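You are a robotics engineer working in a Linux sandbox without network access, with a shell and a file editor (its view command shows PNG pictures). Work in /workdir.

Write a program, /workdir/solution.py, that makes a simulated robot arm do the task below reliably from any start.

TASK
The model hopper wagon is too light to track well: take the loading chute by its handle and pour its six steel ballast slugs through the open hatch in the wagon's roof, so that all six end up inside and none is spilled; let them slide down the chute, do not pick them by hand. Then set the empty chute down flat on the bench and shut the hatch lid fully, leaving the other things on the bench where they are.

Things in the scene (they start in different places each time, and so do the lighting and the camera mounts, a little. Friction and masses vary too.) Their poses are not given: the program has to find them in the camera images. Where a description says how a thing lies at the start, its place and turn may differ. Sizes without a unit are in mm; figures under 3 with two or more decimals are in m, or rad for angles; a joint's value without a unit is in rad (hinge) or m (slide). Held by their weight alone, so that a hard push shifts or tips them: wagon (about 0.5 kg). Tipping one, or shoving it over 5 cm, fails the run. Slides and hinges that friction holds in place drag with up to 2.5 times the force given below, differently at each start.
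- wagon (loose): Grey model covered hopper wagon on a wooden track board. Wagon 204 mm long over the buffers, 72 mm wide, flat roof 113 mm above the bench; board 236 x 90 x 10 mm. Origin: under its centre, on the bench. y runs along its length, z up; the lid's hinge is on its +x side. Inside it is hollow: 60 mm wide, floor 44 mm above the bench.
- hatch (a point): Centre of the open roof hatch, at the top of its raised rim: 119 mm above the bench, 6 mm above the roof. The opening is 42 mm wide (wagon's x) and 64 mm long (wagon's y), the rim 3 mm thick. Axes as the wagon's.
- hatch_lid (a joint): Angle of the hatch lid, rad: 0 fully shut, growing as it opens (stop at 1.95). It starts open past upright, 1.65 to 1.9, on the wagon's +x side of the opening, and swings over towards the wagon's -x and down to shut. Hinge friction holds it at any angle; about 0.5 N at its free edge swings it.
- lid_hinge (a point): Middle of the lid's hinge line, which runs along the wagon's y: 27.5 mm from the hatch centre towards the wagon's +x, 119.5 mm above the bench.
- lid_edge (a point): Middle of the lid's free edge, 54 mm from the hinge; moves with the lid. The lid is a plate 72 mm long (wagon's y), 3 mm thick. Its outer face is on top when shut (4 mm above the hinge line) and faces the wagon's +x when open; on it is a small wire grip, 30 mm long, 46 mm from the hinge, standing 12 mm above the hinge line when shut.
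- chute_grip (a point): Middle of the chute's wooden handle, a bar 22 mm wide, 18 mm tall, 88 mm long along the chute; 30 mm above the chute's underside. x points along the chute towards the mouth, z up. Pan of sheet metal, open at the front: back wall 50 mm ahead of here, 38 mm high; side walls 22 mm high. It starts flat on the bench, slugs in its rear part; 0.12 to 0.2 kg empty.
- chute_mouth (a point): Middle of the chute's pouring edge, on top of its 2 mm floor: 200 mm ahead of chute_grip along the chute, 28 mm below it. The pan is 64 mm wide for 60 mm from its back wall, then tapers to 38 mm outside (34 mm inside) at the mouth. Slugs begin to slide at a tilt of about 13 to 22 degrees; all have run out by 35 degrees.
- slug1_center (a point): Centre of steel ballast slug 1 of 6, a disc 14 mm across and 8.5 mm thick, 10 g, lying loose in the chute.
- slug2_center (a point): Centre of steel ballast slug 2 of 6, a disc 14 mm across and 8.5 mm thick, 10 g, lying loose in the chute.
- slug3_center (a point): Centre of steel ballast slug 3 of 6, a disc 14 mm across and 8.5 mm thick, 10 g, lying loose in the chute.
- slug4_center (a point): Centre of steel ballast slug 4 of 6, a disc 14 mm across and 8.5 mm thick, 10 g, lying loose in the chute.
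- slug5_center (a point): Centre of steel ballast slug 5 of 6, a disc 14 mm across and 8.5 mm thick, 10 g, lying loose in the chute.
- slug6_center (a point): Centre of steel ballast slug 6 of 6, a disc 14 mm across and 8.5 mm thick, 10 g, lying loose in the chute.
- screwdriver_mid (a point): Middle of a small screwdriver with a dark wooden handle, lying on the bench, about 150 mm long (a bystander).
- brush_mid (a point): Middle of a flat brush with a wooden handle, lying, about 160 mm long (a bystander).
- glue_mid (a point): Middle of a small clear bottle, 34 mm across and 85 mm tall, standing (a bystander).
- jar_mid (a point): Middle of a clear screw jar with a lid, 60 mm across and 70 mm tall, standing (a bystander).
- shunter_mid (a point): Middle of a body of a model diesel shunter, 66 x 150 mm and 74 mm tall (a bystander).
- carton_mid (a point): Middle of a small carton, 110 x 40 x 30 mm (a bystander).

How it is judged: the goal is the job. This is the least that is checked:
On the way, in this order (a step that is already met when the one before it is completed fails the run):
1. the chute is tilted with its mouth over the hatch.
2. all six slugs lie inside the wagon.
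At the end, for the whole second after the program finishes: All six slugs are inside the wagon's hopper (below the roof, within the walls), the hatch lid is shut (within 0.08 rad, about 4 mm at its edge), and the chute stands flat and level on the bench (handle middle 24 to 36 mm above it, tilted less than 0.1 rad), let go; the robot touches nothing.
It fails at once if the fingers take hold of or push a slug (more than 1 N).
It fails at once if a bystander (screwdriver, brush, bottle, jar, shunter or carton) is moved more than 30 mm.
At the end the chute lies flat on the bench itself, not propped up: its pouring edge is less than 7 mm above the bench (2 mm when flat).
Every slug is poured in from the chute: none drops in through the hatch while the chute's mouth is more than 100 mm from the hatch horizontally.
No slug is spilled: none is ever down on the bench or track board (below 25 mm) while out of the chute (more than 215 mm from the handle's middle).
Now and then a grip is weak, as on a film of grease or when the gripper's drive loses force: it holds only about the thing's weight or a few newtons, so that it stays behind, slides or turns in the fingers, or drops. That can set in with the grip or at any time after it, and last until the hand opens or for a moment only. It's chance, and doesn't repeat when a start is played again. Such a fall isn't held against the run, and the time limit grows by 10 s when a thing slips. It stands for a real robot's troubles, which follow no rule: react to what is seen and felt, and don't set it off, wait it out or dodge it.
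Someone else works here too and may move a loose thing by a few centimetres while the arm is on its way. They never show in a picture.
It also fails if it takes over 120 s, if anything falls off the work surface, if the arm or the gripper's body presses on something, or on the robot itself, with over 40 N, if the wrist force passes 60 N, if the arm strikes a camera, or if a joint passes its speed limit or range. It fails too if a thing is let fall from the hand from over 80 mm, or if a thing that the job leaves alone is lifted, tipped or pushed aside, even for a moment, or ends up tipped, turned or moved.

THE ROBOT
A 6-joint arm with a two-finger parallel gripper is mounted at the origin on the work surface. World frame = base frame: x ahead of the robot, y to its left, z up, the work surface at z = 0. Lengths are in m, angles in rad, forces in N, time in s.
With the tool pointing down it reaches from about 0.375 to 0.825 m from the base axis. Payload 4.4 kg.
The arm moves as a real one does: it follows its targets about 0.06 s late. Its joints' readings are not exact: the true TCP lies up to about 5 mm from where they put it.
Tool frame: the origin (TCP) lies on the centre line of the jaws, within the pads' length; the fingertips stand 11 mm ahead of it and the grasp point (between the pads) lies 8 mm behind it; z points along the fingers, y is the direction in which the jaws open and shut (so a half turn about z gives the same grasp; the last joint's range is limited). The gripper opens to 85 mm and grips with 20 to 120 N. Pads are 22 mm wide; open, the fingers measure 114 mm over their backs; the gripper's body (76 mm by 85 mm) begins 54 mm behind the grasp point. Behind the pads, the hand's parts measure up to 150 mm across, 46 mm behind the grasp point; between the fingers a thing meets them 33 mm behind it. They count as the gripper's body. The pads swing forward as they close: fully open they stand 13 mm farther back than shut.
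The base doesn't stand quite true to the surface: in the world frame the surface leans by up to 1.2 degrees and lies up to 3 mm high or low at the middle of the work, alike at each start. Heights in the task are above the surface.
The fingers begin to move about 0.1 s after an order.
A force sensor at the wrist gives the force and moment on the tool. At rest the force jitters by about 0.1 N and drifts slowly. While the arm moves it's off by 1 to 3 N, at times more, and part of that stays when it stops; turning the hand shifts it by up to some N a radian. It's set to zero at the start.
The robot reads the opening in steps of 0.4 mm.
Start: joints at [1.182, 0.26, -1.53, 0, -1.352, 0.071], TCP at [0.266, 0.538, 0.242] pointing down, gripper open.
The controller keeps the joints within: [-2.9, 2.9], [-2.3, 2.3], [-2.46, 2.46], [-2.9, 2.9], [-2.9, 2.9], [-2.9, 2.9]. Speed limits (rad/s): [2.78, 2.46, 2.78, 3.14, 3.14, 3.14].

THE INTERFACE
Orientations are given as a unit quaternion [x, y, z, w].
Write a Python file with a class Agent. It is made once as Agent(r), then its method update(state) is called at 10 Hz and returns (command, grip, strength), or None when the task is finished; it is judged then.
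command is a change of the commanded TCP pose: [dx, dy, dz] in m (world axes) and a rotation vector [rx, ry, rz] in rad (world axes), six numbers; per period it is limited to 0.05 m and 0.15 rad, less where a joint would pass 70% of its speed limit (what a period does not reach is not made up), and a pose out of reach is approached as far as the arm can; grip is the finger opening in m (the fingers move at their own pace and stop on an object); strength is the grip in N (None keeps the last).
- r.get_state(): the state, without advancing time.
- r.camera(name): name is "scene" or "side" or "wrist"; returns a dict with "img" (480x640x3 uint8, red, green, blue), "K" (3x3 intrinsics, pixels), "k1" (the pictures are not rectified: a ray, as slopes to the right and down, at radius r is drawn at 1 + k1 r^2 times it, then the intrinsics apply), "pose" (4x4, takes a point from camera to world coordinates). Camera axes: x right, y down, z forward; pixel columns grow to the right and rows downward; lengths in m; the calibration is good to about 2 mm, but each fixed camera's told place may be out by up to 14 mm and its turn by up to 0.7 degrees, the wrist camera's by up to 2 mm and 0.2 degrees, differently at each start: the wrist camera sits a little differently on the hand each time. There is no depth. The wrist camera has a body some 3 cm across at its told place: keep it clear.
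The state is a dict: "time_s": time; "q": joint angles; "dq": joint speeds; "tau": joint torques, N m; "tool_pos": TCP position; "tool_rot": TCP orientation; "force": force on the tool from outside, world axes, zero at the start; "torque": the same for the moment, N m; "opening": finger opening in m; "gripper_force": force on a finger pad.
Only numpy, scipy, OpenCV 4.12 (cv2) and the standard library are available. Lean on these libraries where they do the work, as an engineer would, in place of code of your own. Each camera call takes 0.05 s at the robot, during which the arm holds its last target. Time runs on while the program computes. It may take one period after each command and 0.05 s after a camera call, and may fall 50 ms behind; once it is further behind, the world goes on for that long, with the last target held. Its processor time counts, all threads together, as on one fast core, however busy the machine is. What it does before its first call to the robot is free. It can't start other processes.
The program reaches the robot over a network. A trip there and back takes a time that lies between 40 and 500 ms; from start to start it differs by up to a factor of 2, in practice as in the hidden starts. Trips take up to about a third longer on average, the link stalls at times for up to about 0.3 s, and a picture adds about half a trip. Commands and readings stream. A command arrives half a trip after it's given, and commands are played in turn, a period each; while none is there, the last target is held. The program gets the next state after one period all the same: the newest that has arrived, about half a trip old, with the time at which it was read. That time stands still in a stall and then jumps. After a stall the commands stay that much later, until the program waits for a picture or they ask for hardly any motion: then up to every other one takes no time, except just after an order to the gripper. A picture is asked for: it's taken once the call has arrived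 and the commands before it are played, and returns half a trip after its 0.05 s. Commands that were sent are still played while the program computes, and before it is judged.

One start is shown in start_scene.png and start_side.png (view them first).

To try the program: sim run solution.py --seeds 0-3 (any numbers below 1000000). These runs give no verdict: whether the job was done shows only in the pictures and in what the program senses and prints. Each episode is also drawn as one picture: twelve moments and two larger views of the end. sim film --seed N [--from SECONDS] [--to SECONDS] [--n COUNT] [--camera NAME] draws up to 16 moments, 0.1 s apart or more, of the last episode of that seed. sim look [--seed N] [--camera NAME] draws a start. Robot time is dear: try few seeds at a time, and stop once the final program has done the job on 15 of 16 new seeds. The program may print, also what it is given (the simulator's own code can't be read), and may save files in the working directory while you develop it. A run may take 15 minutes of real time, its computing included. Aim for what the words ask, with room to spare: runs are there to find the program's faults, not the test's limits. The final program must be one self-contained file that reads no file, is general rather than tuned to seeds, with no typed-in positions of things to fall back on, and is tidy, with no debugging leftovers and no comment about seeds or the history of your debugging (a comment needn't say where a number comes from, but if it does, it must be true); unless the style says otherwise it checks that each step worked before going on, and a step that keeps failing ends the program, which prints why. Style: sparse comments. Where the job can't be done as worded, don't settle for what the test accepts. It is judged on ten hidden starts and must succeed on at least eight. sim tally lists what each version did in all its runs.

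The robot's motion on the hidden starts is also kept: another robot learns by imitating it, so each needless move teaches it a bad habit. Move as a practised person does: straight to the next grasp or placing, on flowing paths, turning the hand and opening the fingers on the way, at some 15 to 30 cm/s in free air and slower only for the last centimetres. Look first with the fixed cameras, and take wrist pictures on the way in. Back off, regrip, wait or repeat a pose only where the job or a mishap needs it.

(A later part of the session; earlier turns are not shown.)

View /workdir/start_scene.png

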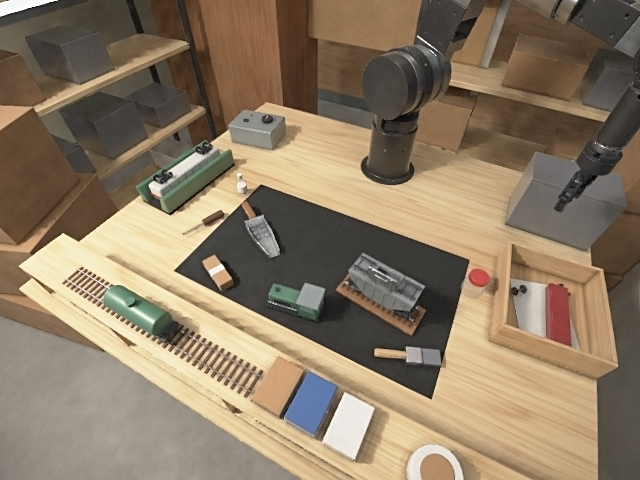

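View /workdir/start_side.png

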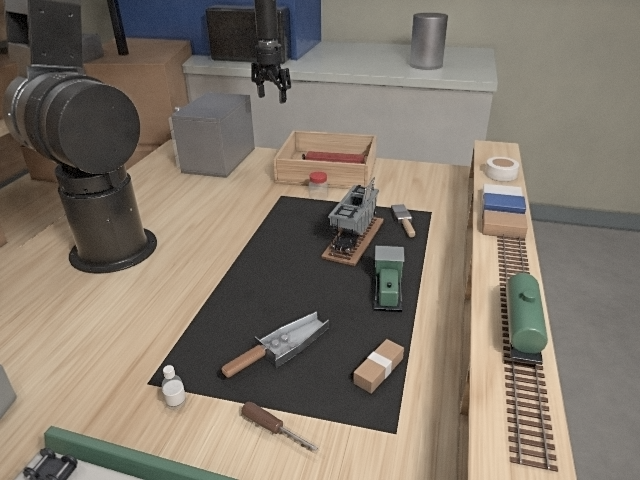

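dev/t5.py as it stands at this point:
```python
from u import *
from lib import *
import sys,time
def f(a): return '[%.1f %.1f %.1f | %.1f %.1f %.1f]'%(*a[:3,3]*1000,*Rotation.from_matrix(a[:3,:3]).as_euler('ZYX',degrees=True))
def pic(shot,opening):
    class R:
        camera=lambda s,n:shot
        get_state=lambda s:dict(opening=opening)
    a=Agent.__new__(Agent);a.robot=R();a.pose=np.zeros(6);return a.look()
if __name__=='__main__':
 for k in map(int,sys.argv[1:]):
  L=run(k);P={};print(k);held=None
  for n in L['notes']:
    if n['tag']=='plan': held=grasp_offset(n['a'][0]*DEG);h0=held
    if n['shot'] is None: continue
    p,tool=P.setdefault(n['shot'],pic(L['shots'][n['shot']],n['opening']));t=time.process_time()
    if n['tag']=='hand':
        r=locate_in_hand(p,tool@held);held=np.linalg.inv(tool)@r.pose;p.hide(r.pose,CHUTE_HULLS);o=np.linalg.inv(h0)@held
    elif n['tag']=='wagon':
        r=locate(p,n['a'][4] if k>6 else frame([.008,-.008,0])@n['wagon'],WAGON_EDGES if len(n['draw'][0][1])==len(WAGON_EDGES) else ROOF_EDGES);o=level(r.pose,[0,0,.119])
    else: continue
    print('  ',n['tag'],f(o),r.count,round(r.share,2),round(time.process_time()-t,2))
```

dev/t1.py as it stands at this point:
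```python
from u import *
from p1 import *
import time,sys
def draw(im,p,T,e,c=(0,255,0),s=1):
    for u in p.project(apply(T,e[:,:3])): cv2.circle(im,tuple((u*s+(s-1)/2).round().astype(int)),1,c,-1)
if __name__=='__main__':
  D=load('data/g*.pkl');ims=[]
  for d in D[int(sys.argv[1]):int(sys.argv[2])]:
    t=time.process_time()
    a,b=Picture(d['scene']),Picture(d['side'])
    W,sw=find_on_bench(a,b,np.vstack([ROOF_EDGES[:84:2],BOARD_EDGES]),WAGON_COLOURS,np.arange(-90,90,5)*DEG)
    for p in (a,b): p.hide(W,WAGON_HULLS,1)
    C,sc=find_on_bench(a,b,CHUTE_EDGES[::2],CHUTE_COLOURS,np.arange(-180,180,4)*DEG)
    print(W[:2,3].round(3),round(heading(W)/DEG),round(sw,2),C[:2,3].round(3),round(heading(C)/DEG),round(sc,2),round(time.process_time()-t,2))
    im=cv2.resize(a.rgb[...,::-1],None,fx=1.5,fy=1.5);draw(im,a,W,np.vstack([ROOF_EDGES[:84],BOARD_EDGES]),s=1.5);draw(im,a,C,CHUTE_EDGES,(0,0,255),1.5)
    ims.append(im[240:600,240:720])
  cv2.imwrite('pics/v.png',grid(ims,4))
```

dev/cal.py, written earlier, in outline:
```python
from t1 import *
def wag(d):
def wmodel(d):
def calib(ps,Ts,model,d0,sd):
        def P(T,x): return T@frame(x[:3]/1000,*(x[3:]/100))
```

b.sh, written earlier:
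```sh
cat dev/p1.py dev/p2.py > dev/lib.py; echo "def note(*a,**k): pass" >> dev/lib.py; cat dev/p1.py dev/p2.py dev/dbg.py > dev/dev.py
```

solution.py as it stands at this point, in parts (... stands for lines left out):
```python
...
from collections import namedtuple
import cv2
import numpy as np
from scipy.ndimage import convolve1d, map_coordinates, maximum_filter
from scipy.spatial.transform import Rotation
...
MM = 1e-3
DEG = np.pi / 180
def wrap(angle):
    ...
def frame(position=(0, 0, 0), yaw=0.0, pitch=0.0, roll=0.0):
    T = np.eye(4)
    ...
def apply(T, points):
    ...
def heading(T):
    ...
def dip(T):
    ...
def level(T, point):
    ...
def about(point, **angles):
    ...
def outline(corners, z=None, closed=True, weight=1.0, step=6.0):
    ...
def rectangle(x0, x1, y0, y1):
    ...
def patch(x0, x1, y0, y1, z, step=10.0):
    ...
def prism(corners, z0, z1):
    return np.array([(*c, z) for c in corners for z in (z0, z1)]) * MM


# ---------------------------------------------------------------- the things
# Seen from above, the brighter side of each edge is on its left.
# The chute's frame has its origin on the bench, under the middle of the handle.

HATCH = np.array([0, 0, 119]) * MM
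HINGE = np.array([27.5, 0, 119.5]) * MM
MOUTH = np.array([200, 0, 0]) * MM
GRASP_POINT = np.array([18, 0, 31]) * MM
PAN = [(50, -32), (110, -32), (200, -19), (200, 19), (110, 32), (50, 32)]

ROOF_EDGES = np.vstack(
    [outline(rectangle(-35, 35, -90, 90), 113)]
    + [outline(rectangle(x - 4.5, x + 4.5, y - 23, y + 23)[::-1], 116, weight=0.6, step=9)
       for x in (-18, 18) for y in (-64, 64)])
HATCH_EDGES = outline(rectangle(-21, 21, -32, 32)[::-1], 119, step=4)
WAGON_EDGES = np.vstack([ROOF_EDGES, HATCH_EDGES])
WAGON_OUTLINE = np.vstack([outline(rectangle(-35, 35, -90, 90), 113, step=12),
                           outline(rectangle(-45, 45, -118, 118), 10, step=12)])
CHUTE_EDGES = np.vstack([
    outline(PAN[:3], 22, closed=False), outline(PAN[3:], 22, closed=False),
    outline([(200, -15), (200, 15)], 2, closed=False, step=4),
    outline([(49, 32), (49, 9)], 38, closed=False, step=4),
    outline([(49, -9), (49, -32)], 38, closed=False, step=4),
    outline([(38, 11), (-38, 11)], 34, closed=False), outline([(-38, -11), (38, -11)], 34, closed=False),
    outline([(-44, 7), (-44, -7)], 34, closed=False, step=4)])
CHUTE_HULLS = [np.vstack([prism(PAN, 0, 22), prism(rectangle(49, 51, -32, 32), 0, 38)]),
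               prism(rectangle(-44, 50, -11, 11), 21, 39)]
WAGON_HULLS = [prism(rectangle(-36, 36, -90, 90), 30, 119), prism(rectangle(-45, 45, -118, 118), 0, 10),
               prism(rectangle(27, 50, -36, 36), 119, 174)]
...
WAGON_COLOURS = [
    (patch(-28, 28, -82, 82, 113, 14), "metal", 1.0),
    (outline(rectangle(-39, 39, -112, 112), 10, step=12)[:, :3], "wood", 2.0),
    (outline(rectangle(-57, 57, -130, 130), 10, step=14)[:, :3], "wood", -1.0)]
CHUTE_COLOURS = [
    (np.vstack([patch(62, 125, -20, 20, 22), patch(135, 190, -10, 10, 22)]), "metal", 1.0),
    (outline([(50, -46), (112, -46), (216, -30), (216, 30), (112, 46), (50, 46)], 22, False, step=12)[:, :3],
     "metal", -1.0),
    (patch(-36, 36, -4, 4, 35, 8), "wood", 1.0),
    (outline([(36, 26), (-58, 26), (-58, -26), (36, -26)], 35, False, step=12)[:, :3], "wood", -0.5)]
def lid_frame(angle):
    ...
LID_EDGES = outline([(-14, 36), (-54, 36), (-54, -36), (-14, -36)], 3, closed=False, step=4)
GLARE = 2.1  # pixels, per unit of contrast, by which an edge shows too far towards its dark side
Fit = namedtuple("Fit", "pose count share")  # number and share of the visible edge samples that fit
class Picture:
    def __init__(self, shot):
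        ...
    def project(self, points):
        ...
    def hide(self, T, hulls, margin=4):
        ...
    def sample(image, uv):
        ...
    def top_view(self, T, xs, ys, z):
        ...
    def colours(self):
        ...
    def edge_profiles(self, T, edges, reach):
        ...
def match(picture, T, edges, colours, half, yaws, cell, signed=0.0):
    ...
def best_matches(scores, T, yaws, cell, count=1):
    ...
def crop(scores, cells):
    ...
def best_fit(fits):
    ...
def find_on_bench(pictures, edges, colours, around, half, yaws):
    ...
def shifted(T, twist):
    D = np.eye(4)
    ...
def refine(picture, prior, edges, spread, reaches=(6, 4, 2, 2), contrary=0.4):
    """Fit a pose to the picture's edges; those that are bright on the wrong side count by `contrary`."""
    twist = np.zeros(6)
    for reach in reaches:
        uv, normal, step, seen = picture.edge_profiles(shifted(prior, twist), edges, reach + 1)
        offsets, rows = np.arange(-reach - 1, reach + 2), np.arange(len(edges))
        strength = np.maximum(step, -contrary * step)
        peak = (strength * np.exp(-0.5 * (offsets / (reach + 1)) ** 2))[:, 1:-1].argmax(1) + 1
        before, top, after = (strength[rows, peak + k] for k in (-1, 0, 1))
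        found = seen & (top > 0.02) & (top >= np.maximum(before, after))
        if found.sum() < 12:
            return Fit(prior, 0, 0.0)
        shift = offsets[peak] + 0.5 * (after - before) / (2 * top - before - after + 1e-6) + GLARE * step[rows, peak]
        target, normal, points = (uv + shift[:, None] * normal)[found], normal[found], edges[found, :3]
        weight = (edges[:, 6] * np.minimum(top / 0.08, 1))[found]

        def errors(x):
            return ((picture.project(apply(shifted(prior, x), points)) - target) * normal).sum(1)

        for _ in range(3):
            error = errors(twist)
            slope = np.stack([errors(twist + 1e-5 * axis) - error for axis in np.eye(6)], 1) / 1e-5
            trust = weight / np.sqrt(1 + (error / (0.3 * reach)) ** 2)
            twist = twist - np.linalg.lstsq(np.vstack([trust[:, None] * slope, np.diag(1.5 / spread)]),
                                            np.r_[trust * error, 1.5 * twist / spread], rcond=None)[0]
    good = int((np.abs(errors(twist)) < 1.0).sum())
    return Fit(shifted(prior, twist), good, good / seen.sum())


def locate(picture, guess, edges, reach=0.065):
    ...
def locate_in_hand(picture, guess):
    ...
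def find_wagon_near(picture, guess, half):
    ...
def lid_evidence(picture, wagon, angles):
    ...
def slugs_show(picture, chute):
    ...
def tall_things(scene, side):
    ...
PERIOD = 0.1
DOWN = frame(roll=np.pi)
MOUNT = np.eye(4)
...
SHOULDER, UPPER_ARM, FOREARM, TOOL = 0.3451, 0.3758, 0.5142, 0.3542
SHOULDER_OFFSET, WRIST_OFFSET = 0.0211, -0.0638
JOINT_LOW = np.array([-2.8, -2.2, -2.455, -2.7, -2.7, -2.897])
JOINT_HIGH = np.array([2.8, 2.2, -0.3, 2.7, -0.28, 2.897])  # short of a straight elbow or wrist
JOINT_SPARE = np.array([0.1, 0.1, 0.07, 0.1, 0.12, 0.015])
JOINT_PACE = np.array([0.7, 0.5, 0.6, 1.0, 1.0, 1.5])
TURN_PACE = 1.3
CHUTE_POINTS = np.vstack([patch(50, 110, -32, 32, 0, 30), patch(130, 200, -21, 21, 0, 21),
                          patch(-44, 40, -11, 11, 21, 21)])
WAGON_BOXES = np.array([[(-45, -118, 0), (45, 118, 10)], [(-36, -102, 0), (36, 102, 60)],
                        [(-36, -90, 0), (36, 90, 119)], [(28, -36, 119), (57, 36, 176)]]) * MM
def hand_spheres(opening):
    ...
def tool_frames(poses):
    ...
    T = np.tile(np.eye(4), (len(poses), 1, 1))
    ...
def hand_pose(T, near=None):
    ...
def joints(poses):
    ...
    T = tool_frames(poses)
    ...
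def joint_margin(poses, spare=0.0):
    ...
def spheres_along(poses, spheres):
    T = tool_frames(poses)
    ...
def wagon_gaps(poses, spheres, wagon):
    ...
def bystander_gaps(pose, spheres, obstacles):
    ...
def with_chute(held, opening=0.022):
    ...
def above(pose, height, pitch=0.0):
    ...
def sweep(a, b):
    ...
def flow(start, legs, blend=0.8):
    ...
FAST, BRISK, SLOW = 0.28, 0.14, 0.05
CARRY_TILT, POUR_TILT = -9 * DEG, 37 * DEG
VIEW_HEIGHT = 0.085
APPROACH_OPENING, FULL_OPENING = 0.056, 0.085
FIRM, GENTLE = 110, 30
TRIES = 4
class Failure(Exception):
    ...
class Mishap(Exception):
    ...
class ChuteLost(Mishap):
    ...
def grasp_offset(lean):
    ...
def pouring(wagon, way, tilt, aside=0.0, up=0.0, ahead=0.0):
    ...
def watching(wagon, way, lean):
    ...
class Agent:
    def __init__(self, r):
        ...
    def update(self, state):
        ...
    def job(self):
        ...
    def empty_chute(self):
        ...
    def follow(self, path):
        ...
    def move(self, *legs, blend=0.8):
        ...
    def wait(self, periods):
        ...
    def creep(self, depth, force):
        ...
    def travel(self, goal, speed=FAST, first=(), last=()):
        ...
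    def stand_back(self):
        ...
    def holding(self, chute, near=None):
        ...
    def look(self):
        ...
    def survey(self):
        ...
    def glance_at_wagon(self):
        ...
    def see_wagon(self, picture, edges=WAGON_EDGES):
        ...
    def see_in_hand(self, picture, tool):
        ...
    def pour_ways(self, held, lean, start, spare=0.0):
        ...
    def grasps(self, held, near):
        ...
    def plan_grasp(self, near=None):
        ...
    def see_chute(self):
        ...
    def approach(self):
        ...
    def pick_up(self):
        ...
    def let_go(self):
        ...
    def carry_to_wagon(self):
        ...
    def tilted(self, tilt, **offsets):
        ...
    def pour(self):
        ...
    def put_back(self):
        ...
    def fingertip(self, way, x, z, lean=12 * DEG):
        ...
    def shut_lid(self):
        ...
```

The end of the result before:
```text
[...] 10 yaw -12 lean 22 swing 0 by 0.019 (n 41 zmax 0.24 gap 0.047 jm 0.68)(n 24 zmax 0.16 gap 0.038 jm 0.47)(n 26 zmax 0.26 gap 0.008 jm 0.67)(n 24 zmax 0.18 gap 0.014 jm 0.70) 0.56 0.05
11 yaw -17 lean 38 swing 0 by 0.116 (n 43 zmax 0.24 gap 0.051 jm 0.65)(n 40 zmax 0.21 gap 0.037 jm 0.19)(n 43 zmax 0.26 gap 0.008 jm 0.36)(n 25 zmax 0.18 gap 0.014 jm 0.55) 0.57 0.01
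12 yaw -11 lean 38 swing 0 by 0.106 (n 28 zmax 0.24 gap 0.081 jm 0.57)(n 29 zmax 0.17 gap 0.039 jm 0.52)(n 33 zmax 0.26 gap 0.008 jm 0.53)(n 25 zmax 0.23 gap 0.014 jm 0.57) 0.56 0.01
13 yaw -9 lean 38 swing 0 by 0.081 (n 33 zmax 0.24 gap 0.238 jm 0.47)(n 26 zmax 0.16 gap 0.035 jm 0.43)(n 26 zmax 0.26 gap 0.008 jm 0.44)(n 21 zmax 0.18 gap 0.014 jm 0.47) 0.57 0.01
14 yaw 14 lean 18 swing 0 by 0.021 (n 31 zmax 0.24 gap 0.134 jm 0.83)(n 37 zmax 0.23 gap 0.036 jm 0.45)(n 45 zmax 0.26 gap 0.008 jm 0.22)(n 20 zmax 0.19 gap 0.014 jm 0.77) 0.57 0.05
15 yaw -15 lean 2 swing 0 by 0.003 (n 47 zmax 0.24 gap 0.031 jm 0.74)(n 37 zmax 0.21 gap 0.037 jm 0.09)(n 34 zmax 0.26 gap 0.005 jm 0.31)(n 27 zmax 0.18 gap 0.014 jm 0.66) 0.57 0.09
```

```bash
cd /workdir; cat > dev/t10.py <<'E'
from t5 import *
L=run(8);n=[n for n in L['notes'] if n['tag']=='wagon'][-1];p,_=pic(L['shots'][n['shot']],n['opening']);g=n['a'][4]
cell, yaws = 2.5 * MM, np.arange(-24, 25, 2) * DEG
sc=match(p,g,ROOF_EDGES,[],(.03,.03),yaws,cell,1.5);np.set_printoptions(precision=1,suppress=True,linewidth=200);print(sc[12,7:18])
sp=np.array([0.05, 0.05, 0.01, 1 * DEG, 1 * DEG, 0.3])
for T in best_matches(sc,g,yaws,cell,4)+[g]:
    r=refine(p,T,ROOF_EDGES,sp);print(f(T),f(r.pose),r[1:])
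cv2.imwrite('pics/v.png',(p.rgb[...,::-1]*(.5+.5*p.clear[...,None])).astype(np.uint8))
E
python3 dev/t10.py
```

```text
[[ 0.1  0.1  0.1  0.1  0.1  0.2  0.2  0.   0.   0.   0.2  0.8  0.8  0.3  0.1 -0.   0.   0.2  0.3  0.1  0.1  0.1  0.1  0.1  0.1]
 [ 0.1  0.2  0.1  0.2  0.2  0.3  0.3  0.1  0.1  0.1  0.3  0.9  0.9  0.4  0.2  0.1  0.1  0.3  0.3  0.2  0.2  0.2  0.1  0.2  0.2]
 [-0.1 -0.  -0.  -0.   0.1  0.1  0.1 -0.  -0.  -0.   0.1  0.8  0.8  0.3  0.1 -0.1 -0.   0.1  0.1  0.  -0.  -0.  -0.  -0.  -0. ]
 [ 0.4  0.4  0.4  0.5  0.5  0.6  0.6  0.5  0.5  0.5  0.7  1.4  1.4  0.8  0.6  0.5  0.5  0.6  0.6  0.5  0.4  0.4  0.3  0.3  0.3]
 [ 1.3  1.3  1.3  1.4  1.5  1.6  1.7  1.6  1.5  1.6  1.9  2.6  2.6  1.9  1.7  1.6  1.5  1.7  1.6  1.5  1.4  1.3  1.3  1.2  1.2]
 [ 1.2  1.3  1.3  1.4  1.5  1.6  1.7  1.6  1.5  1.6  1.9  2.7  2.6  2.   1.7  1.6  1.6  1.8  1.7  1.5  1.4  1.3  1.3  1.2  1.1]
 [ 0.3  0.4  0.4  0.4  0.5  0.6  0.7  0.6  0.5  0.6  0.9  1.6  1.5  0.9  0.7  0.6  0.6  0.8  0.7  0.6  0.5  0.4  0.4  0.3  0.3]
 [ 0.3  0.3  0.3  0.3  0.4  0.5  0.5  0.4  0.3  0.4  0.6  1.3  1.3  0.7  0.5  0.4  0.4  0.6  0.6  0.4  0.3  0.3  0.3  0.2  0.2]
 [ 0.1  0.2  0.2  0.2  0.2  0.3  0.3  0.2  0.2  0.2  0.4  1.   1.   0.4  0.3  0.2  0.2  0.4  0.4  0.3  0.2  0.2  0.1  0.1  0.1]
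 [-0.2 -0.2 -0.2 -0.2 -0.2 -0.1 -0.1 -0.2 -0.3 -0.3 -0.2  0.5  0.4 -0.  -0.2 -0.3 -0.2 -0.   0.  -0.1 -0.1 -0.2 -0.2 -0.2 -0.2]
 [-0.2 -0.3 -0.3 -0.3 -0.2 -0.2 -0.1 -0.3 -0.3 -0.4 -0.2  0.4  0.4 -0.1 -0.2 -0.3 -0.2 -0.1 -0.1 -0.1 -0.2 -0.2 -0.2 -0.2 -0.2]]
[577.4 -116.6 -1.1 | 15.1 0.0 0.0] [576.5 -115.1 -1.6 | 15.0 -0.2 -0.1] (50, np.float64(0.390625))
[573.5 -102.1 -1.1 | 15.1 0.0 0.0] [571.9 -101.8 2.9 | 14.8 -0.0 -0.7] (61, np.float64(0.48031496062992124))
[580.6 -128.7 -1.1 | 15.1 0.0 0.0] [579.3 -130.6 3.3 | 14.8 0.0 -0.7] (55, np.float64(0.4296875))
[598.4 -108.4 -1.1 | 15.1 0.0 0.0] [598.4 -109.3 -1.6 | 14.6 -0.1 0.0] (26, np.float64(0.18571428571428572))
[576.7 -114.2 -1.1 | 15.1 0.0 0.0] [576.3 -114.9 -1.6 | 15.0 -0.2 0.1] (52, np.float64(0.40625))
```

```bash
cd /workdir; python3 - <<'E'
s=open('solution.py').read()
s=s.replace("""    good = int((np.abs(errors(twist)) < 1.0).sum())
    return Fit(shifted(prior, twist), good, good / seen.sum())""","""    pose = shifted(prior, twist)
    millimetre = picture.K[0, 0] * MM / np.linalg.norm(apply(pose, points) - picture.pose[:3, 3], axis=1)
    good = int((np.abs(errors(twist)) < np.maximum(1.0, 0.9 * millimetre)).sum())
    return Fit(pose, good, good / seen.sum())""").replace("116, weight=0.6","116, weight=0.4")
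open('solution.py','w').write(s)
E
sh dev/b.sh; cat > dev/t10.py <<'E'
from t5 import *
import lib
for k in map(int,sys.argv[1:]):
  L=run(k)
  for n in L['notes']:
    if n['tag']!='wagon': continue
    p,_=pic(L['shots'][n['shot']],n['opening'])
    for m in L['notes']:
        if m['tag']=='hand' and m['shot']==n['shot']: p.hide(locate_in_hand(p,m['draw'][0][0]).pose,CHUTE_HULLS)
    g=n['a'][4] if k>6 else frame([.008,-.008,0])@n['wagon'];E=WAGON_EDGES if len(n['draw'][0][1])==len(WAGON_EDGES) else ROOF_EDGES
    got=[];o=lib.best_fit
    def bf(fits): got[:]=list(fits);return o(got)
    lib.best_fit=bf;r=locate(p,g,E);lib.best_fit=o
    oth=max([x.count*x.share for x in got if np.linalg.norm(apply(x.pose,HATCH)-apply(r.pose,HATCH))>.004],default=0)
    print(k,'%.1f'%n['t'],f(level(r.pose,HATCH)),r.count,round(r.share,2),'rival %.2f'%(oth/(r.count*r.share)))
E
python3 dev/t10.py 0 1 2 3 5 6 7 8 9 10
```

```text
0 15.5 [527.9 48.1 -5.0 | -16.5 0.0 0.0] 81 0.86 rival 0.59
0 33.8 [527.8 46.2 -2.2 | -17.0 0.0 0.0] 119 0.73 rival 0.52
0 40.4 [527.8 46.4 -1.9 | -17.0 0.0 0.0] 100 0.78 rival 0.51
1 11.1 [644.4 204.6 -4.1 | -14.2 0.0 0.0] 71 0.82 rival 0.74
1 28.6 [643.4 204.2 -2.4 | -14.5 0.0 0.0] 144 0.82 rival 0.54
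1 35.4 [638.7 188.8 3.4 | -14.3 0.0 0.0] 70 0.56 rival 0.90
2 11.5 [549.7 -137.1 -1.8 | 2.7 0.0 0.0] 77 0.73 rival 0.50
2 26.0 [549.5 -140.1 -0.2 | 2.3 0.0 0.0] 132 0.81 rival 0.43
2 33.4 [548.8 -140.7 -0.4 | 2.3 0.0 0.0] 84 0.69 rival 0.56
3 12.5 [580.1 69.3 -1.1 | -14.7 0.0 0.0] 76 0.84 rival 0.74
3 28.5 [581.6 68.8 -3.3 | -14.9 0.0 0.0] 133 0.77 rival 0.47
3 36.3 [581.9 69.5 -2.7 | -14.6 0.0 0.0] 95 0.76 rival 0.49
5 10.7 [599.0 -268.8 1.0 | -7.9 0.0 0.0] 53 0.83 rival 0.54
5 27.4 [602.3 -267.8 -0.7 | -7.9 0.0 0.0] 130 0.74 rival 0.38
5 34.6 [601.6 -268.8 2.4 | -7.8 0.0 0.0] 80 0.67 rival 0.55
6 12.1 [563.9 241.6 -5.2 | -4.2 0.0 0.0] 85 0.71 rival 0.55
6 29.2 [564.7 237.9 -2.3 | -4.8 0.0 0.0] 159 0.89 rival 0.40
6 36.4 [563.5 238.9 -2.0 | -4.8 0.0 0.0] 89 0.73 rival 0.48
7 12.5 [604.4 -254.0 -0.9 | 12.1 0.0 0.0] 69 0.76 rival 0.66
7 31.9 [602.5 -256.6 0.2 | 11.8 0.0 0.0] 120 0.73 rival 0.23
7 38.4 [601.6 -257.0 0.1 | 11.7 0.0 0.0] 88 0.69 rival 0.48
8 14.0 [579.5 -113.7 0.5 | 15.3 0.0 0.0] 152 0.79 rival 0.65
8 32.2 [576.7 -114.2 -1.1 | 15.1 0.0 0.0] 117 0.69 rival 0.54
8 39.3 [576.0 -115.3 -1.5 | 15.1 0.0 0.0] 70 0.55 rival 0.80
9 13.4 [536.3 -230.9 1.8 | 9.4 0.0 0.0] 82 0.75 rival 0.44
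9 29.4 [537.0 -231.8 -1.1 | 9.0 0.0 0.0] 141 0.82 rival 0.42
9 35.6 [555.0 -236.4 -0.6 | 8.4 0.0 0.0] 100 0.74 rival 0.67
10 14.8 [457.9 205.0 -5.0 | -15.8 0.0 0.0] 56 0.78 rival 0.66
10 16.5 [457.2 204.7 -4.1 | -15.6 0.0 0.0] 54 0.75 rival 0.38
10 33.3 [459.8 204.9 -4.6 | -16.2 0.0 0.0] 136 0.78 rival 0.43
10 40.3 [460.3 206.7 -3.7 | -16.0 0.0 0.0] 77 0.6 rival 0.80
```

```bash
cd /workdir; cat > dev/t11.py <<'E'
from t5 import *
from t1 import draw
ims=[]
for k in (1,8):
    L=run(k);ns=[n for n in L['notes'] if n['tag']=='wagon'];n=ns[-1];p,_=pic(L['shots'][n['shot']],n['opening'])
    g=frame([.6434,.2042,-.0024],-14.5*DEG) if k==1 else n['a'][4]
    r=refine(p,g,ROOF_EDGES,np.array([0.05, 0.05, 0.01, 1 * DEG, 1 * DEG, 0.3]));print(f(r.pose),r[1:])
    im=cv2.resize(p.rgb[...,::-1],None,fx=4,fy=4,interpolation=cv2.INTER_CUBIC)
    for u in p.project(apply(r.pose,ROOF_EDGES[:,:3])): cv2.circle(im,tuple((u*4+1.5).round().astype(int)),3,(0,0,255),-1)
    ims.append(im[650:1350,500:2100])
cv2.imwrite('pics/v.png',grid(ims,1))
E
python3 dev/t11.py
```

View /workdir/pics/v.png

```text
[644.4 204.6 -2.3 | -14.3 -0.4 -0.0] (67, np.float64(0.536))
[576.2 -114.8 -1.6 | 15.1 -0.2 0.2] (71, np.float64(0.5546875))
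```

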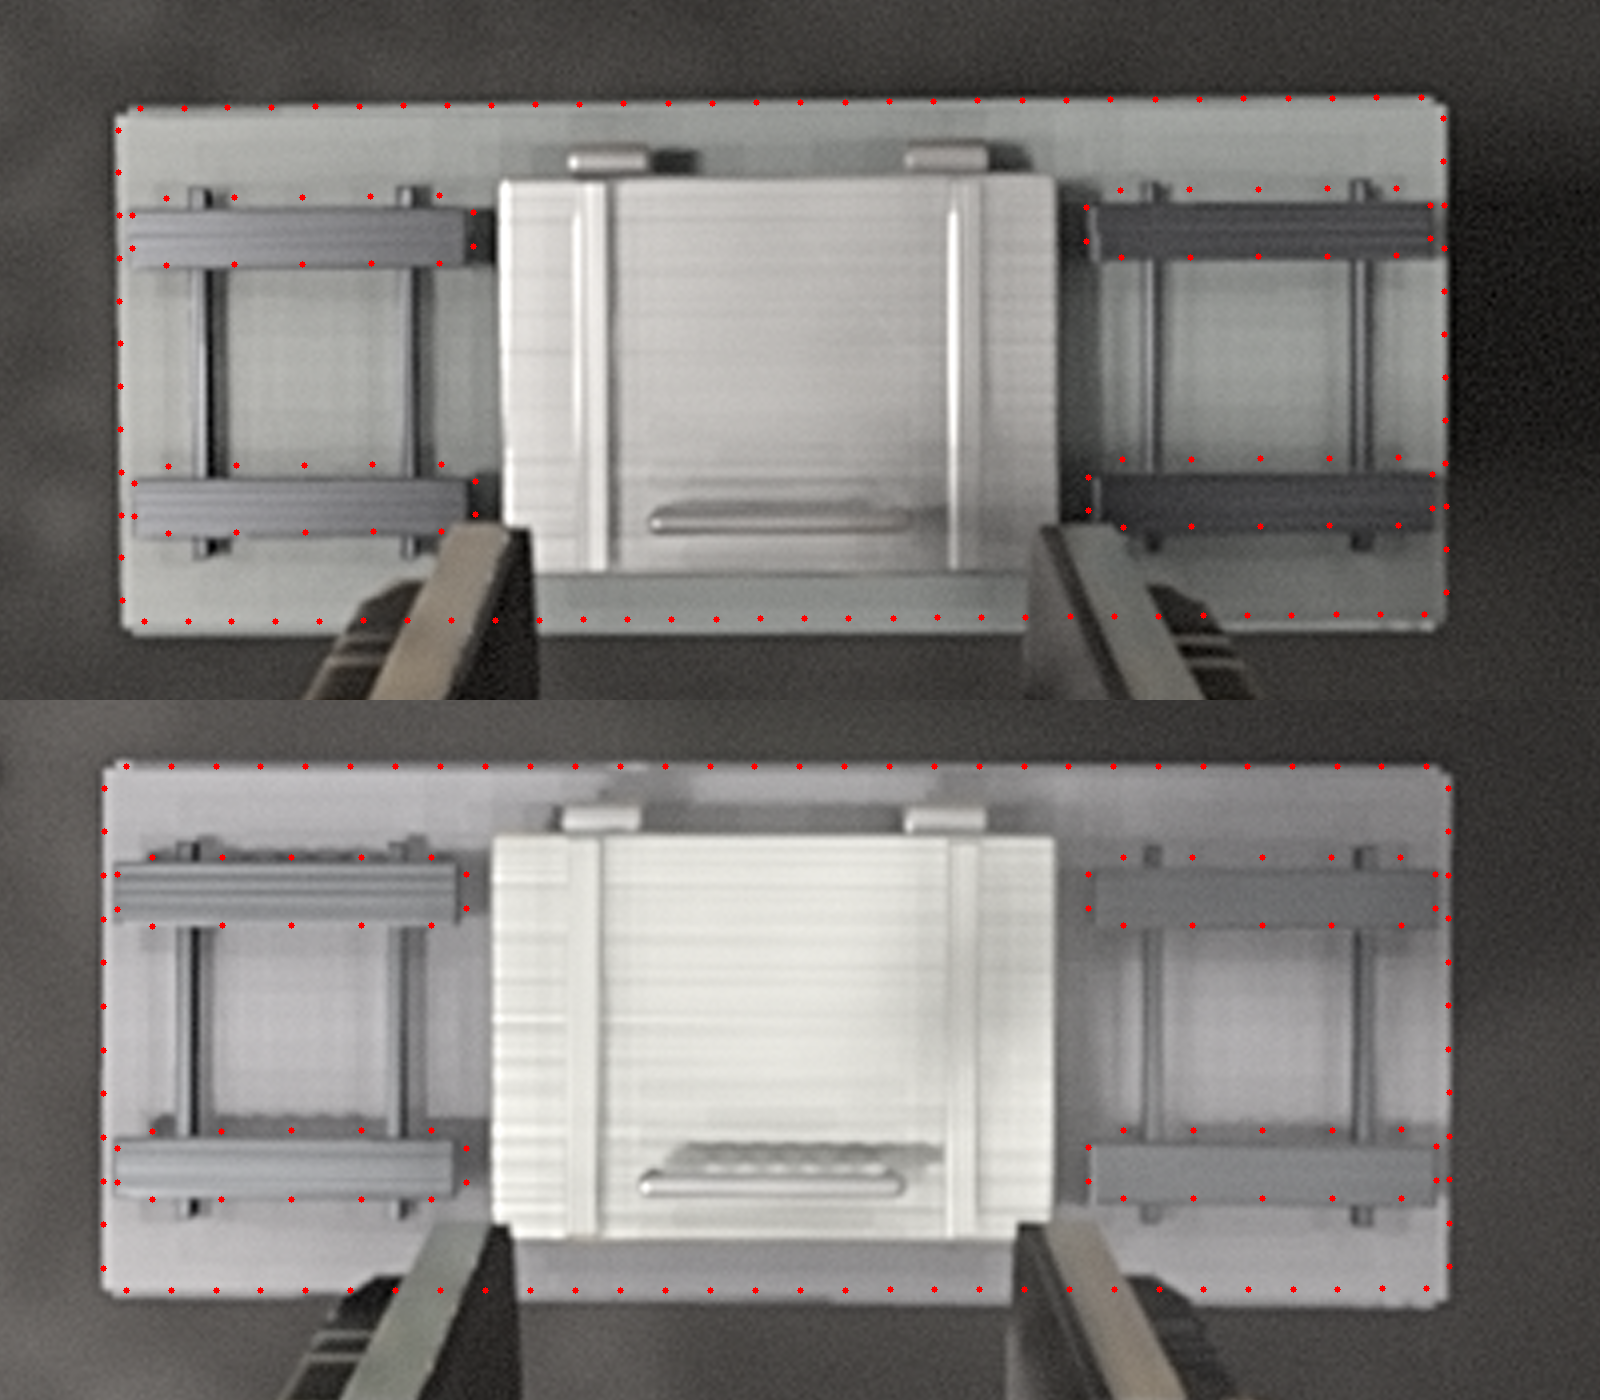

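```bash
cd /workdir; cat > dev/cal3.py <<'E'
from cal import *
from t5 import pic
ps=[];Ts=[]
for k in (0,1,2,3,6,7,8,9,10):
  L=run(k);ns=[n for n in L['notes'] if n['tag']=='wagon'];g=ns[-2]['draw'][0][0]
  for n in ns[::1 if k in(1,8,10) else 2]:
    p,_=pic(L['shots'][n['shot']],n['opening'])
    for m in L['notes']:
        if m['tag']=='hand' and m['shot']==n['shot']: p.hide(locate_in_hand(p,m['draw'][0][0]).pose,CHUTE_HULLS)
    r=locate(p,g,ROOF_EDGES,.0126 if k!=9 else .03)
    if k==1 and n is ns[-1]: r=refine(p,frame([.6434,.2042,-.0024],-14.5*DEG),ROOF_EDGES,np.array([0.05, 0.05, 0.01, 1 * DEG, 1 * DEG, 0.3]))
    if n is ns[-1]: p.hide(r.pose,[prism(rectangle(-27,27,-36,36),119,124)],0)
    ps.append(p);Ts.append(r.pose)
calib(ps,Ts,wmodel,[35.5,90,14,22,42,87,118],np.array([1,.01,1,1,1,1,2]))
E
timeout 900 python3 dev/cal3.py | head -5
```

```text
Traceback (most recent call last):
  File "/workdir/dev/cal3.py", line 14, in <module>
    calib(ps,Ts,wmodel,[35.5,90,14,22,42,87,118],np.array([1,.01,1,1,1,1,2]))
    ~~~~~^^^^^^^^^^^^^^^^^^^^^^^^^^^^^^^^^^^^^^^^^^^^^^^^^^^^^^^^^^^^^^^^^^^^
  File "/workdir/dev/cal.py", line 24, in calib
    r=least_squares(f,np.r_[d,np.zeros(1+6*len(ps))],loss='cauchy',f_scale=.5,max_nfev=20);d=r.x[:n];Ts=[P(T,r.x[n+1+6*j:n+7+6*j]) for j,T in enumerate(Ts)]
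      ^^^^^^^^^^^^^
NameError: name 'least_squares' is not defined
```

```bash
cd /workdir; sed -i '1a from scipy.optimize import least_squares' dev/cal.py; timeout 1500 python3 dev/cal3.py | head -5
```

```text
[ 35.63  90.    13.67  22.64  41.04  86.85 116.95] bias 0.82 0.239
[ 35.63  90.    13.67  22.71  40.88  86.88 116.84] bias 0.7 0.219
[ 35.59  90.    13.61  22.78  40.81  86.91 116.71] bias 0.7 0.201
[ 35.59  90.    13.58  22.81  40.8   86.93 116.68] bias 0.71 0.207
[ 35.59  90.    13.57  22.81  40.8   86.93 116.69] bias 0.75 0.207
```

```bash
cd /workdir; python3 - <<'E'
s=open('solution.py').read()
a="""    [outline(rectangle(-35, 35, -90, 90), 113)]
"""
assert a in s
s=s.replace(a,"""    [outline([(35.4 * s, -90 * s), (35.4 * s, 90 * s)], 113, closed=False, step=7) for s in (-1, 1)]
    + [outline([(34 * s, 90 * s), (-34 * s, 90 * s)], 113, closed=False, step=3) for s in (-1, 1)]
""").replace("x - 4.5, x + 4.5, y - 23, y + 23)[::-1], 116","x - 4.3, x + 4.3, y - 23, y + 23)[::-1], 117")
open('solution.py','w').write(s)
E
sh dev/b.sh; sed -i 's/len(n\[.draw.\]\[0\]\[1\])==len(WAGON_EDGES)/len(n["draw"][0][1])>170/' dev/t10.py; python3 dev/t10.py 0 1 2 3 5 6 7 8 9 10;  sim run dev/dev.py --seeds 9,16,17,18
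```

```text
0 15.5 [528.0 48.4 -5.1 | -16.6 0.0 0.0] 85 0.83 rival 0.70
0 33.8 [527.9 46.2 -2.0 | -17.0 0.0 0.0] 128 0.72 rival 0.38
0 40.4 [527.5 46.2 -2.0 | -17.0 0.0 0.0] 114 0.79 rival 0.39
1 11.1 [644.5 204.8 -4.3 | -14.3 0.0 0.0] 80 0.84 rival 0.53
1 28.6 [643.4 204.1 -2.4 | -14.6 0.0 0.0] 153 0.81 rival 0.44
1 35.4 [642.9 204.9 -2.3 | -14.3 0.0 0.0] 102 0.73 rival 0.54
2 11.5 [550.1 -135.5 -3.0 | 2.8 0.0 0.0] 74 0.68 rival 0.52
2 26.0 [549.5 -140.1 -0.2 | 2.4 0.0 0.0] 144 0.81 rival 0.48
2 33.4 [548.4 -140.3 -0.5 | 2.1 0.0 0.0] 107 0.78 rival 0.36
3 12.5 [580.3 68.9 -1.6 | -15.0 0.0 0.0] 84 0.87 rival 0.52
3 28.5 [581.5 68.9 -3.4 | -14.8 0.0 0.0] 158 0.84 rival 0.21
3 36.3 [581.8 69.7 -3.0 | -14.6 0.0 0.0] 117 0.84 rival 0.34
5 10.7 [598.9 -268.8 1.1 | -7.8 0.0 0.0] 62 0.86 rival 0.50
5 27.4 [602.1 -267.8 -1.1 | -7.9 0.0 0.0] 144 0.76 rival 0.42
5 34.6 [601.7 -267.9 -0.1 | -7.8 0.0 0.0] 109 0.79 rival 0.38
6 12.1 [564.0 241.8 -5.5 | -4.4 0.0 0.0] 96 0.71 rival 0.59
6 29.2 [564.7 237.9 -2.3 | -4.7 0.0 0.0] 172 0.89 rival 0.26
6 36.4 [563.2 238.9 -2.1 | -4.7 0.0 0.0] 112 0.83 rival 0.35
7 12.5 [604.8 -253.2 -1.5 | 12.2 0.0 0.0] 88 0.9 rival 0.49
7 31.9 [602.5 -256.6 -0.0 | 11.7 0.0 0.0] 149 0.83 rival 0.24
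7 38.4 [601.2 -256.8 -0.2 | 11.6 0.0 0.0] 112 0.78 rival 0.54
8 14.0 [580.2 -114.5 -0.4 | 15.2 0.0 0.0] 163 0.79 rival 0.54
8 32.2 [576.7 -114.2 -1.1 | 15.1 0.0 0.0] 140 0.78 rival 0.38
8 39.3 [575.6 -115.2 -1.6 | 15.0 0.0 0.0] 107 0.75 rival 0.42
9 13.4 [536.1 -230.8 1.9 | 9.7 0.0 0.0] 93 0.81 rival 0.34
9 29.4 [537.1 -231.8 -1.1 | 9.0 0.0 0.0] 130 0.68 rival 0.53
9 35.6 [554.6 -236.6 -0.6 | 8.4 0.0 0.0] 133 0.88 rival 0.35
10 14.8 [457.9 204.9 -4.9 | -15.6 0.0 0.0] 61 0.75 rival 0.40
10 16.5 [456.7 204.5 -3.3 | -15.7 0.0 0.0] 63 0.8 rival 0.19
10 33.3 [460.4 204.8 -4.5 | -16.1 0.0 0.0] 134 0.7 rival 0.25
10 40.3 [459.8 206.7 -3.7 | -15.9 0.0 0.0] 113 0.78 rival 0.33
seed 9: ran (44.03 s, 2.19 s of it while the program computed)
  peaks (forces smoothed over 0.04 s; joint_speed as a share of its limit): {'wrist_N': 15.47, 'joint_speed': 0.4}
  printed:
    log 11
    0.0 plan 26 20 0.309 0.063
    5.6 chute [571.2 246.5 -2.0 | -146.8 0.7 0.4] 77 0.928 from [570.0 255.0 0.0 | -148.0 0.0 0.0]
    5.6 plan 26 18 0.307 0.0654
    8.5 glance [538.7 -225.1 -0.0 | 10.0 -0.0 0.0] 2.36
    9.9 hand [1.1 -0.5 -0.6 | -3.5 1.0 0.2] 44 0.898
    13.9 hand [0.6 -0.3 0.2 | -3.5 1.5 0.4] 46 0.92
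    13.9 wagon [536.6 -232.1 0.1 | 9.3 0.0 0.0] 96 0.793 from [539.3 -225.0 -0.0 | 9.7 -0.0 0.0]
    18.8 hand [-0.3 -0.4 0.4 | -1.2 3.4 0.5] 44 0.846 mouth [6.5 20.7 124.9 | -82.1 38.8 1.8]
    26.3 creep False -14 3.42
    28.2 chute [554.0 265.6 -3.0 | -127.7 0.3 0.3] 74 0.949 from [553.9 265.0 -2.2 | -128.8 0.0 0.0]
    31.2 wagon [535.0 -237.9 -4.4 | 8.7 0.0 0.0] 54 0.628 from [536.6 -232.1 0.1 | 9.3 0.0 0.0]
    34.7 creep True -2.2 0.908
    35.8 wagon [533.2 -234.6 1.1 | 8.8 0.0 0.0] 76 0.752 from [535.0 -237.9 -4.4 | 8.7 0.0 0.0]
    35.8 lid 0.366
    35.8 lid 0.723
    At 35.8 s: the lid is not shut
    37.8 wagon [531.9 -232.4 -4.7 | 8.7 0.0 0.0] 84 0.757 from [535.0 -237.9 -4.4 | 8.7 0.0 0.0]
    41.4 creep True -2.3 0.892
    42.6 wagon [530.8 -231.7 1.2 | 9.4 0.0 0.0] 69 0.704 from [531.9 -232.4 -4.7 | 8.7 0.0 0.0]
    42.6 lid 0.528
    42.6 lid 0.604
    Done: the chute is empty and flat on the bench, and the lid is shut.
seed 16: ran (36.0 s, 2.22 s of it while the program computed)
  peaks (forces smoothed over 0.04 s; joint_speed as a share of its limit): {'wrist_N': 9.63, 'joint_speed': 0.39}; upsets: ['wagon was moved 20 mm at 13.2 s']
  printed:
    log 12
    0.0 plan 38 0 0.252 -0.00434
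    6.6 chute [666.6 142.5 0.6 | -115.6 0.2 0.5] 74 0.925 from [680.0 160.0 0.0 | -116.0 0.0 0.0]
    6.6 plan 38 0 0.252 -0.00403
    8.3 glance [628.9 -265.1 -0.0 | -3.8 -0.0 -0.0] 2.79
    10.2 hand [0.0 -0.2 -0.4 | -0.0 0.3 0.3] 62 0.899
    13.8 hand [0.2 -0.1 -0.7 | -0.1 0.3 0.5] 64 0.914
    13.8 wagon [642.6 -279.6 2.2 | -5.7 0.0 0.0] 156 0.757 from [626.7 -269.9 -0.0 | -3.9 -0.0 0.0]
    18.9 hand [-1.0 -0.3 0.5 | -0.1 1.3 0.3] 58 0.841 mouth [-1.9 17.5 127.7 | -85.1 38.0 -0.3]
    24.2 creep True -6.18 1.81
    26.3 chute [667.4 142.5 -0.2 | -115.7 0.2 0.4] 64 0.889 from [666.3 142.5 0.6 | -115.6 0.0 0.0]
    29.0 wagon [638.9 -279.4 -1.5 | -6.0 0.0 0.0] 66 0.635 from [642.6 -279.6 2.2 | -5.7 0.0 0.0]
    33.1 creep True -2.69 1.45
    34.4 wagon [637.8 -277.1 4.2 | -5.1 0.0 0.0] 84 0.832 from [638.9 -279.4 -1.5 | -6.0 0.0 0.0]
    34.4 lid 0.602
    34.4 lid 0.84
    Done: the chute is empty and flat on the bench, and the lid is shut.
seed 17: ran (41.4 s, 2.05 s of it while the program computed)
  peaks (forces smoothed over 0.04 s; joint_speed as a share of its limit): {'wrist_N': 32.73, 'joint_speed': 0.28}
  printed:
    log 13
    0.0 plan 38 0 0.0851 0.0919
    6.4 chute [408.9 -183.5 -2.5 | 14.9 -0.2 -0.1] 67 0.957 from [420.0 -180.0 0.0 | 16.0 0.0 0.0]
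    6.4 plan 34 0 0.0847 0.0929
    8.0 glance [511.3 58.7 -0.0 | -4.2 -0.0 -0.0] 2.92
    9.7 hand [0.5 -0.5 -0.2 | -0.1 -0.1 -0.1] 53 0.946
    12.9 hand [0.7 -0.6 -0.4 | -0.1 -0.0 -0.1] 51 0.911
    12.9 wagon [508.9 58.6 -3.9 | -4.8 0.0 0.0] 162 0.831 from [511.3 58.6 -0.0 | -4.0 -0.0 -0.0]
    17.9 hand [0.2 -0.6 -0.2 | -0.1 0.6 -0.2] 50 0.893 mouth [-1.1 -16.3 128.1 | 84.9 37.5 -0.0]
    23.8 creep True -6.37 2.01
    25.8 chute [409.4 -183.5 -2.6 | 14.9 -0.2 0.0] 73 0.973 from [408.8 -183.4 -2.4 | 14.9 0.0 0.0]
    28.7 wagon [509.9 81.5 -6.6 | -5.1 0.0 0.0] 56 0.629 from [508.9 58.6 -3.9 | -4.8 0.0 0.0]
    31.8 creep True 0 0.417
    33.0 wagon [510.8 55.9 2.1 | -4.9 0.0 0.0] 71 0.826 from [509.9 81.5 -6.6 | -5.1 0.0 0.0]
    33.0 lid 0.324
    33.0 lid 0.693
    At 33.0 s: the lid is not shut
    35.0 wagon [510.7 57.6 -6.5 | -4.9 0.0 0.0] 75 0.75 from [509.9 81.5 -6.6 | -5.1 0.0 0.0]
    38.6 creep True -1.69 0.867
    39.9 wagon [508.7 56.0 -0.3 | -5.5 0.0 0.0] 79 0.782 from [510.7 57.6 -6.5 | -4.9 0.0 0.0]
    39.9 lid 0.882
    39.9 lid 0.933
    Done: the chute is empty and flat on the bench, and the lid is shut.
seed 18: ran (44.58 s, 1.88 s of it while the program computed)
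  peaks (forces smoothed over 0.04 s; joint_speed as a share of its limit): {'wrist_N': 15.55, 'joint_speed': 0.4}; upsets: ['wagon was moved 35 mm at 10.5 s']
  printed:
    log 14
    0.0 plan 38 0 0.128 0.16
    4.9 chute [528.5 181.7 -4.5 | 93.0 0.7 0.1] 58 0.906 from [540.0 195.0 0.0 | 92.0 0.0 0.0]
    4.9 plan 38 0 0.125 0.158
    6.6 glance [607.8 -170.5 -0.0 | -15.2 -0.0 0.0] 2.84
    8.3 hand [-2.2 -1.1 0.8 | -0.1 4.1 -0.0] 65 0.929
    12.2 hand [-2.1 -1.0 0.6 | -0.1 4.1 -0.0] 65 0.929
    12.2 wagon [639.9 -155.2 -2.4 | -14.6 0.0 0.0] 161 0.782 from [607.6 -170.9 -0.0 | -15.2 -0.0 0.0]
    17.3 hand [-3.0 -1.2 1.4 | -0.1 5.1 -0.1] 60 0.857 mouth [-1.2 -17.2 128.1 | 85.1 38.0 0.0]
    23.5 creep True -5.5 1.89
    25.5 chute [527.7 181.7 -4.4 | 93.0 0.8 -0.1] 63 0.875 from [528.5 182.1 -4.8 | 93.0 0.0 0.0]
    29.0 wagon [619.4 -208.2 -10.2 | -14.9 0.0 0.0] 59 0.728 from [639.9 -155.2 -2.4 | -14.6 0.0 0.0]
    34.1 creep True -4.64 2.02
    35.4 wagon [624.0 -195.7 -23.6 | -15.4 0.0 0.0] 39 0.382 from [619.4 -208.2 -10.2 | -14.9 0.0 0.0]
    35.4 lid 0.159
    35.4 lid 0.61
    At 35.4 s: the lid is not shut
    37.5 wagon [637.9 -157.1 -1.7 | -16.1 0.0 0.0] 71 0.816 from [619.4 -208.2 -10.2 | -14.9 0.0 0.0]
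    41.8 creep True -2.71 1.38
    43.1 wagon [636.4 -155.8 3.9 | -15.5 0.0 0.0] 75 0.824 from [637.9 -157.1 -1.7 | -16.1 0.0 0.0]
    43.1 lid 0.85
    43.1 lid 0.802
    Done: the chute is empty and flat on the bench, and the lid is shut.
seed 9 drawn, picture: /workdir/pics/film_33_9.png
seed 16 drawn, picture: /workdir/pics/film_33_16.png
seed 17 drawn, picture: /workdir/pics/film_33_17.png
seed 18 drawn, picture: /workdir/pics/film_33_18.png
4 run
```

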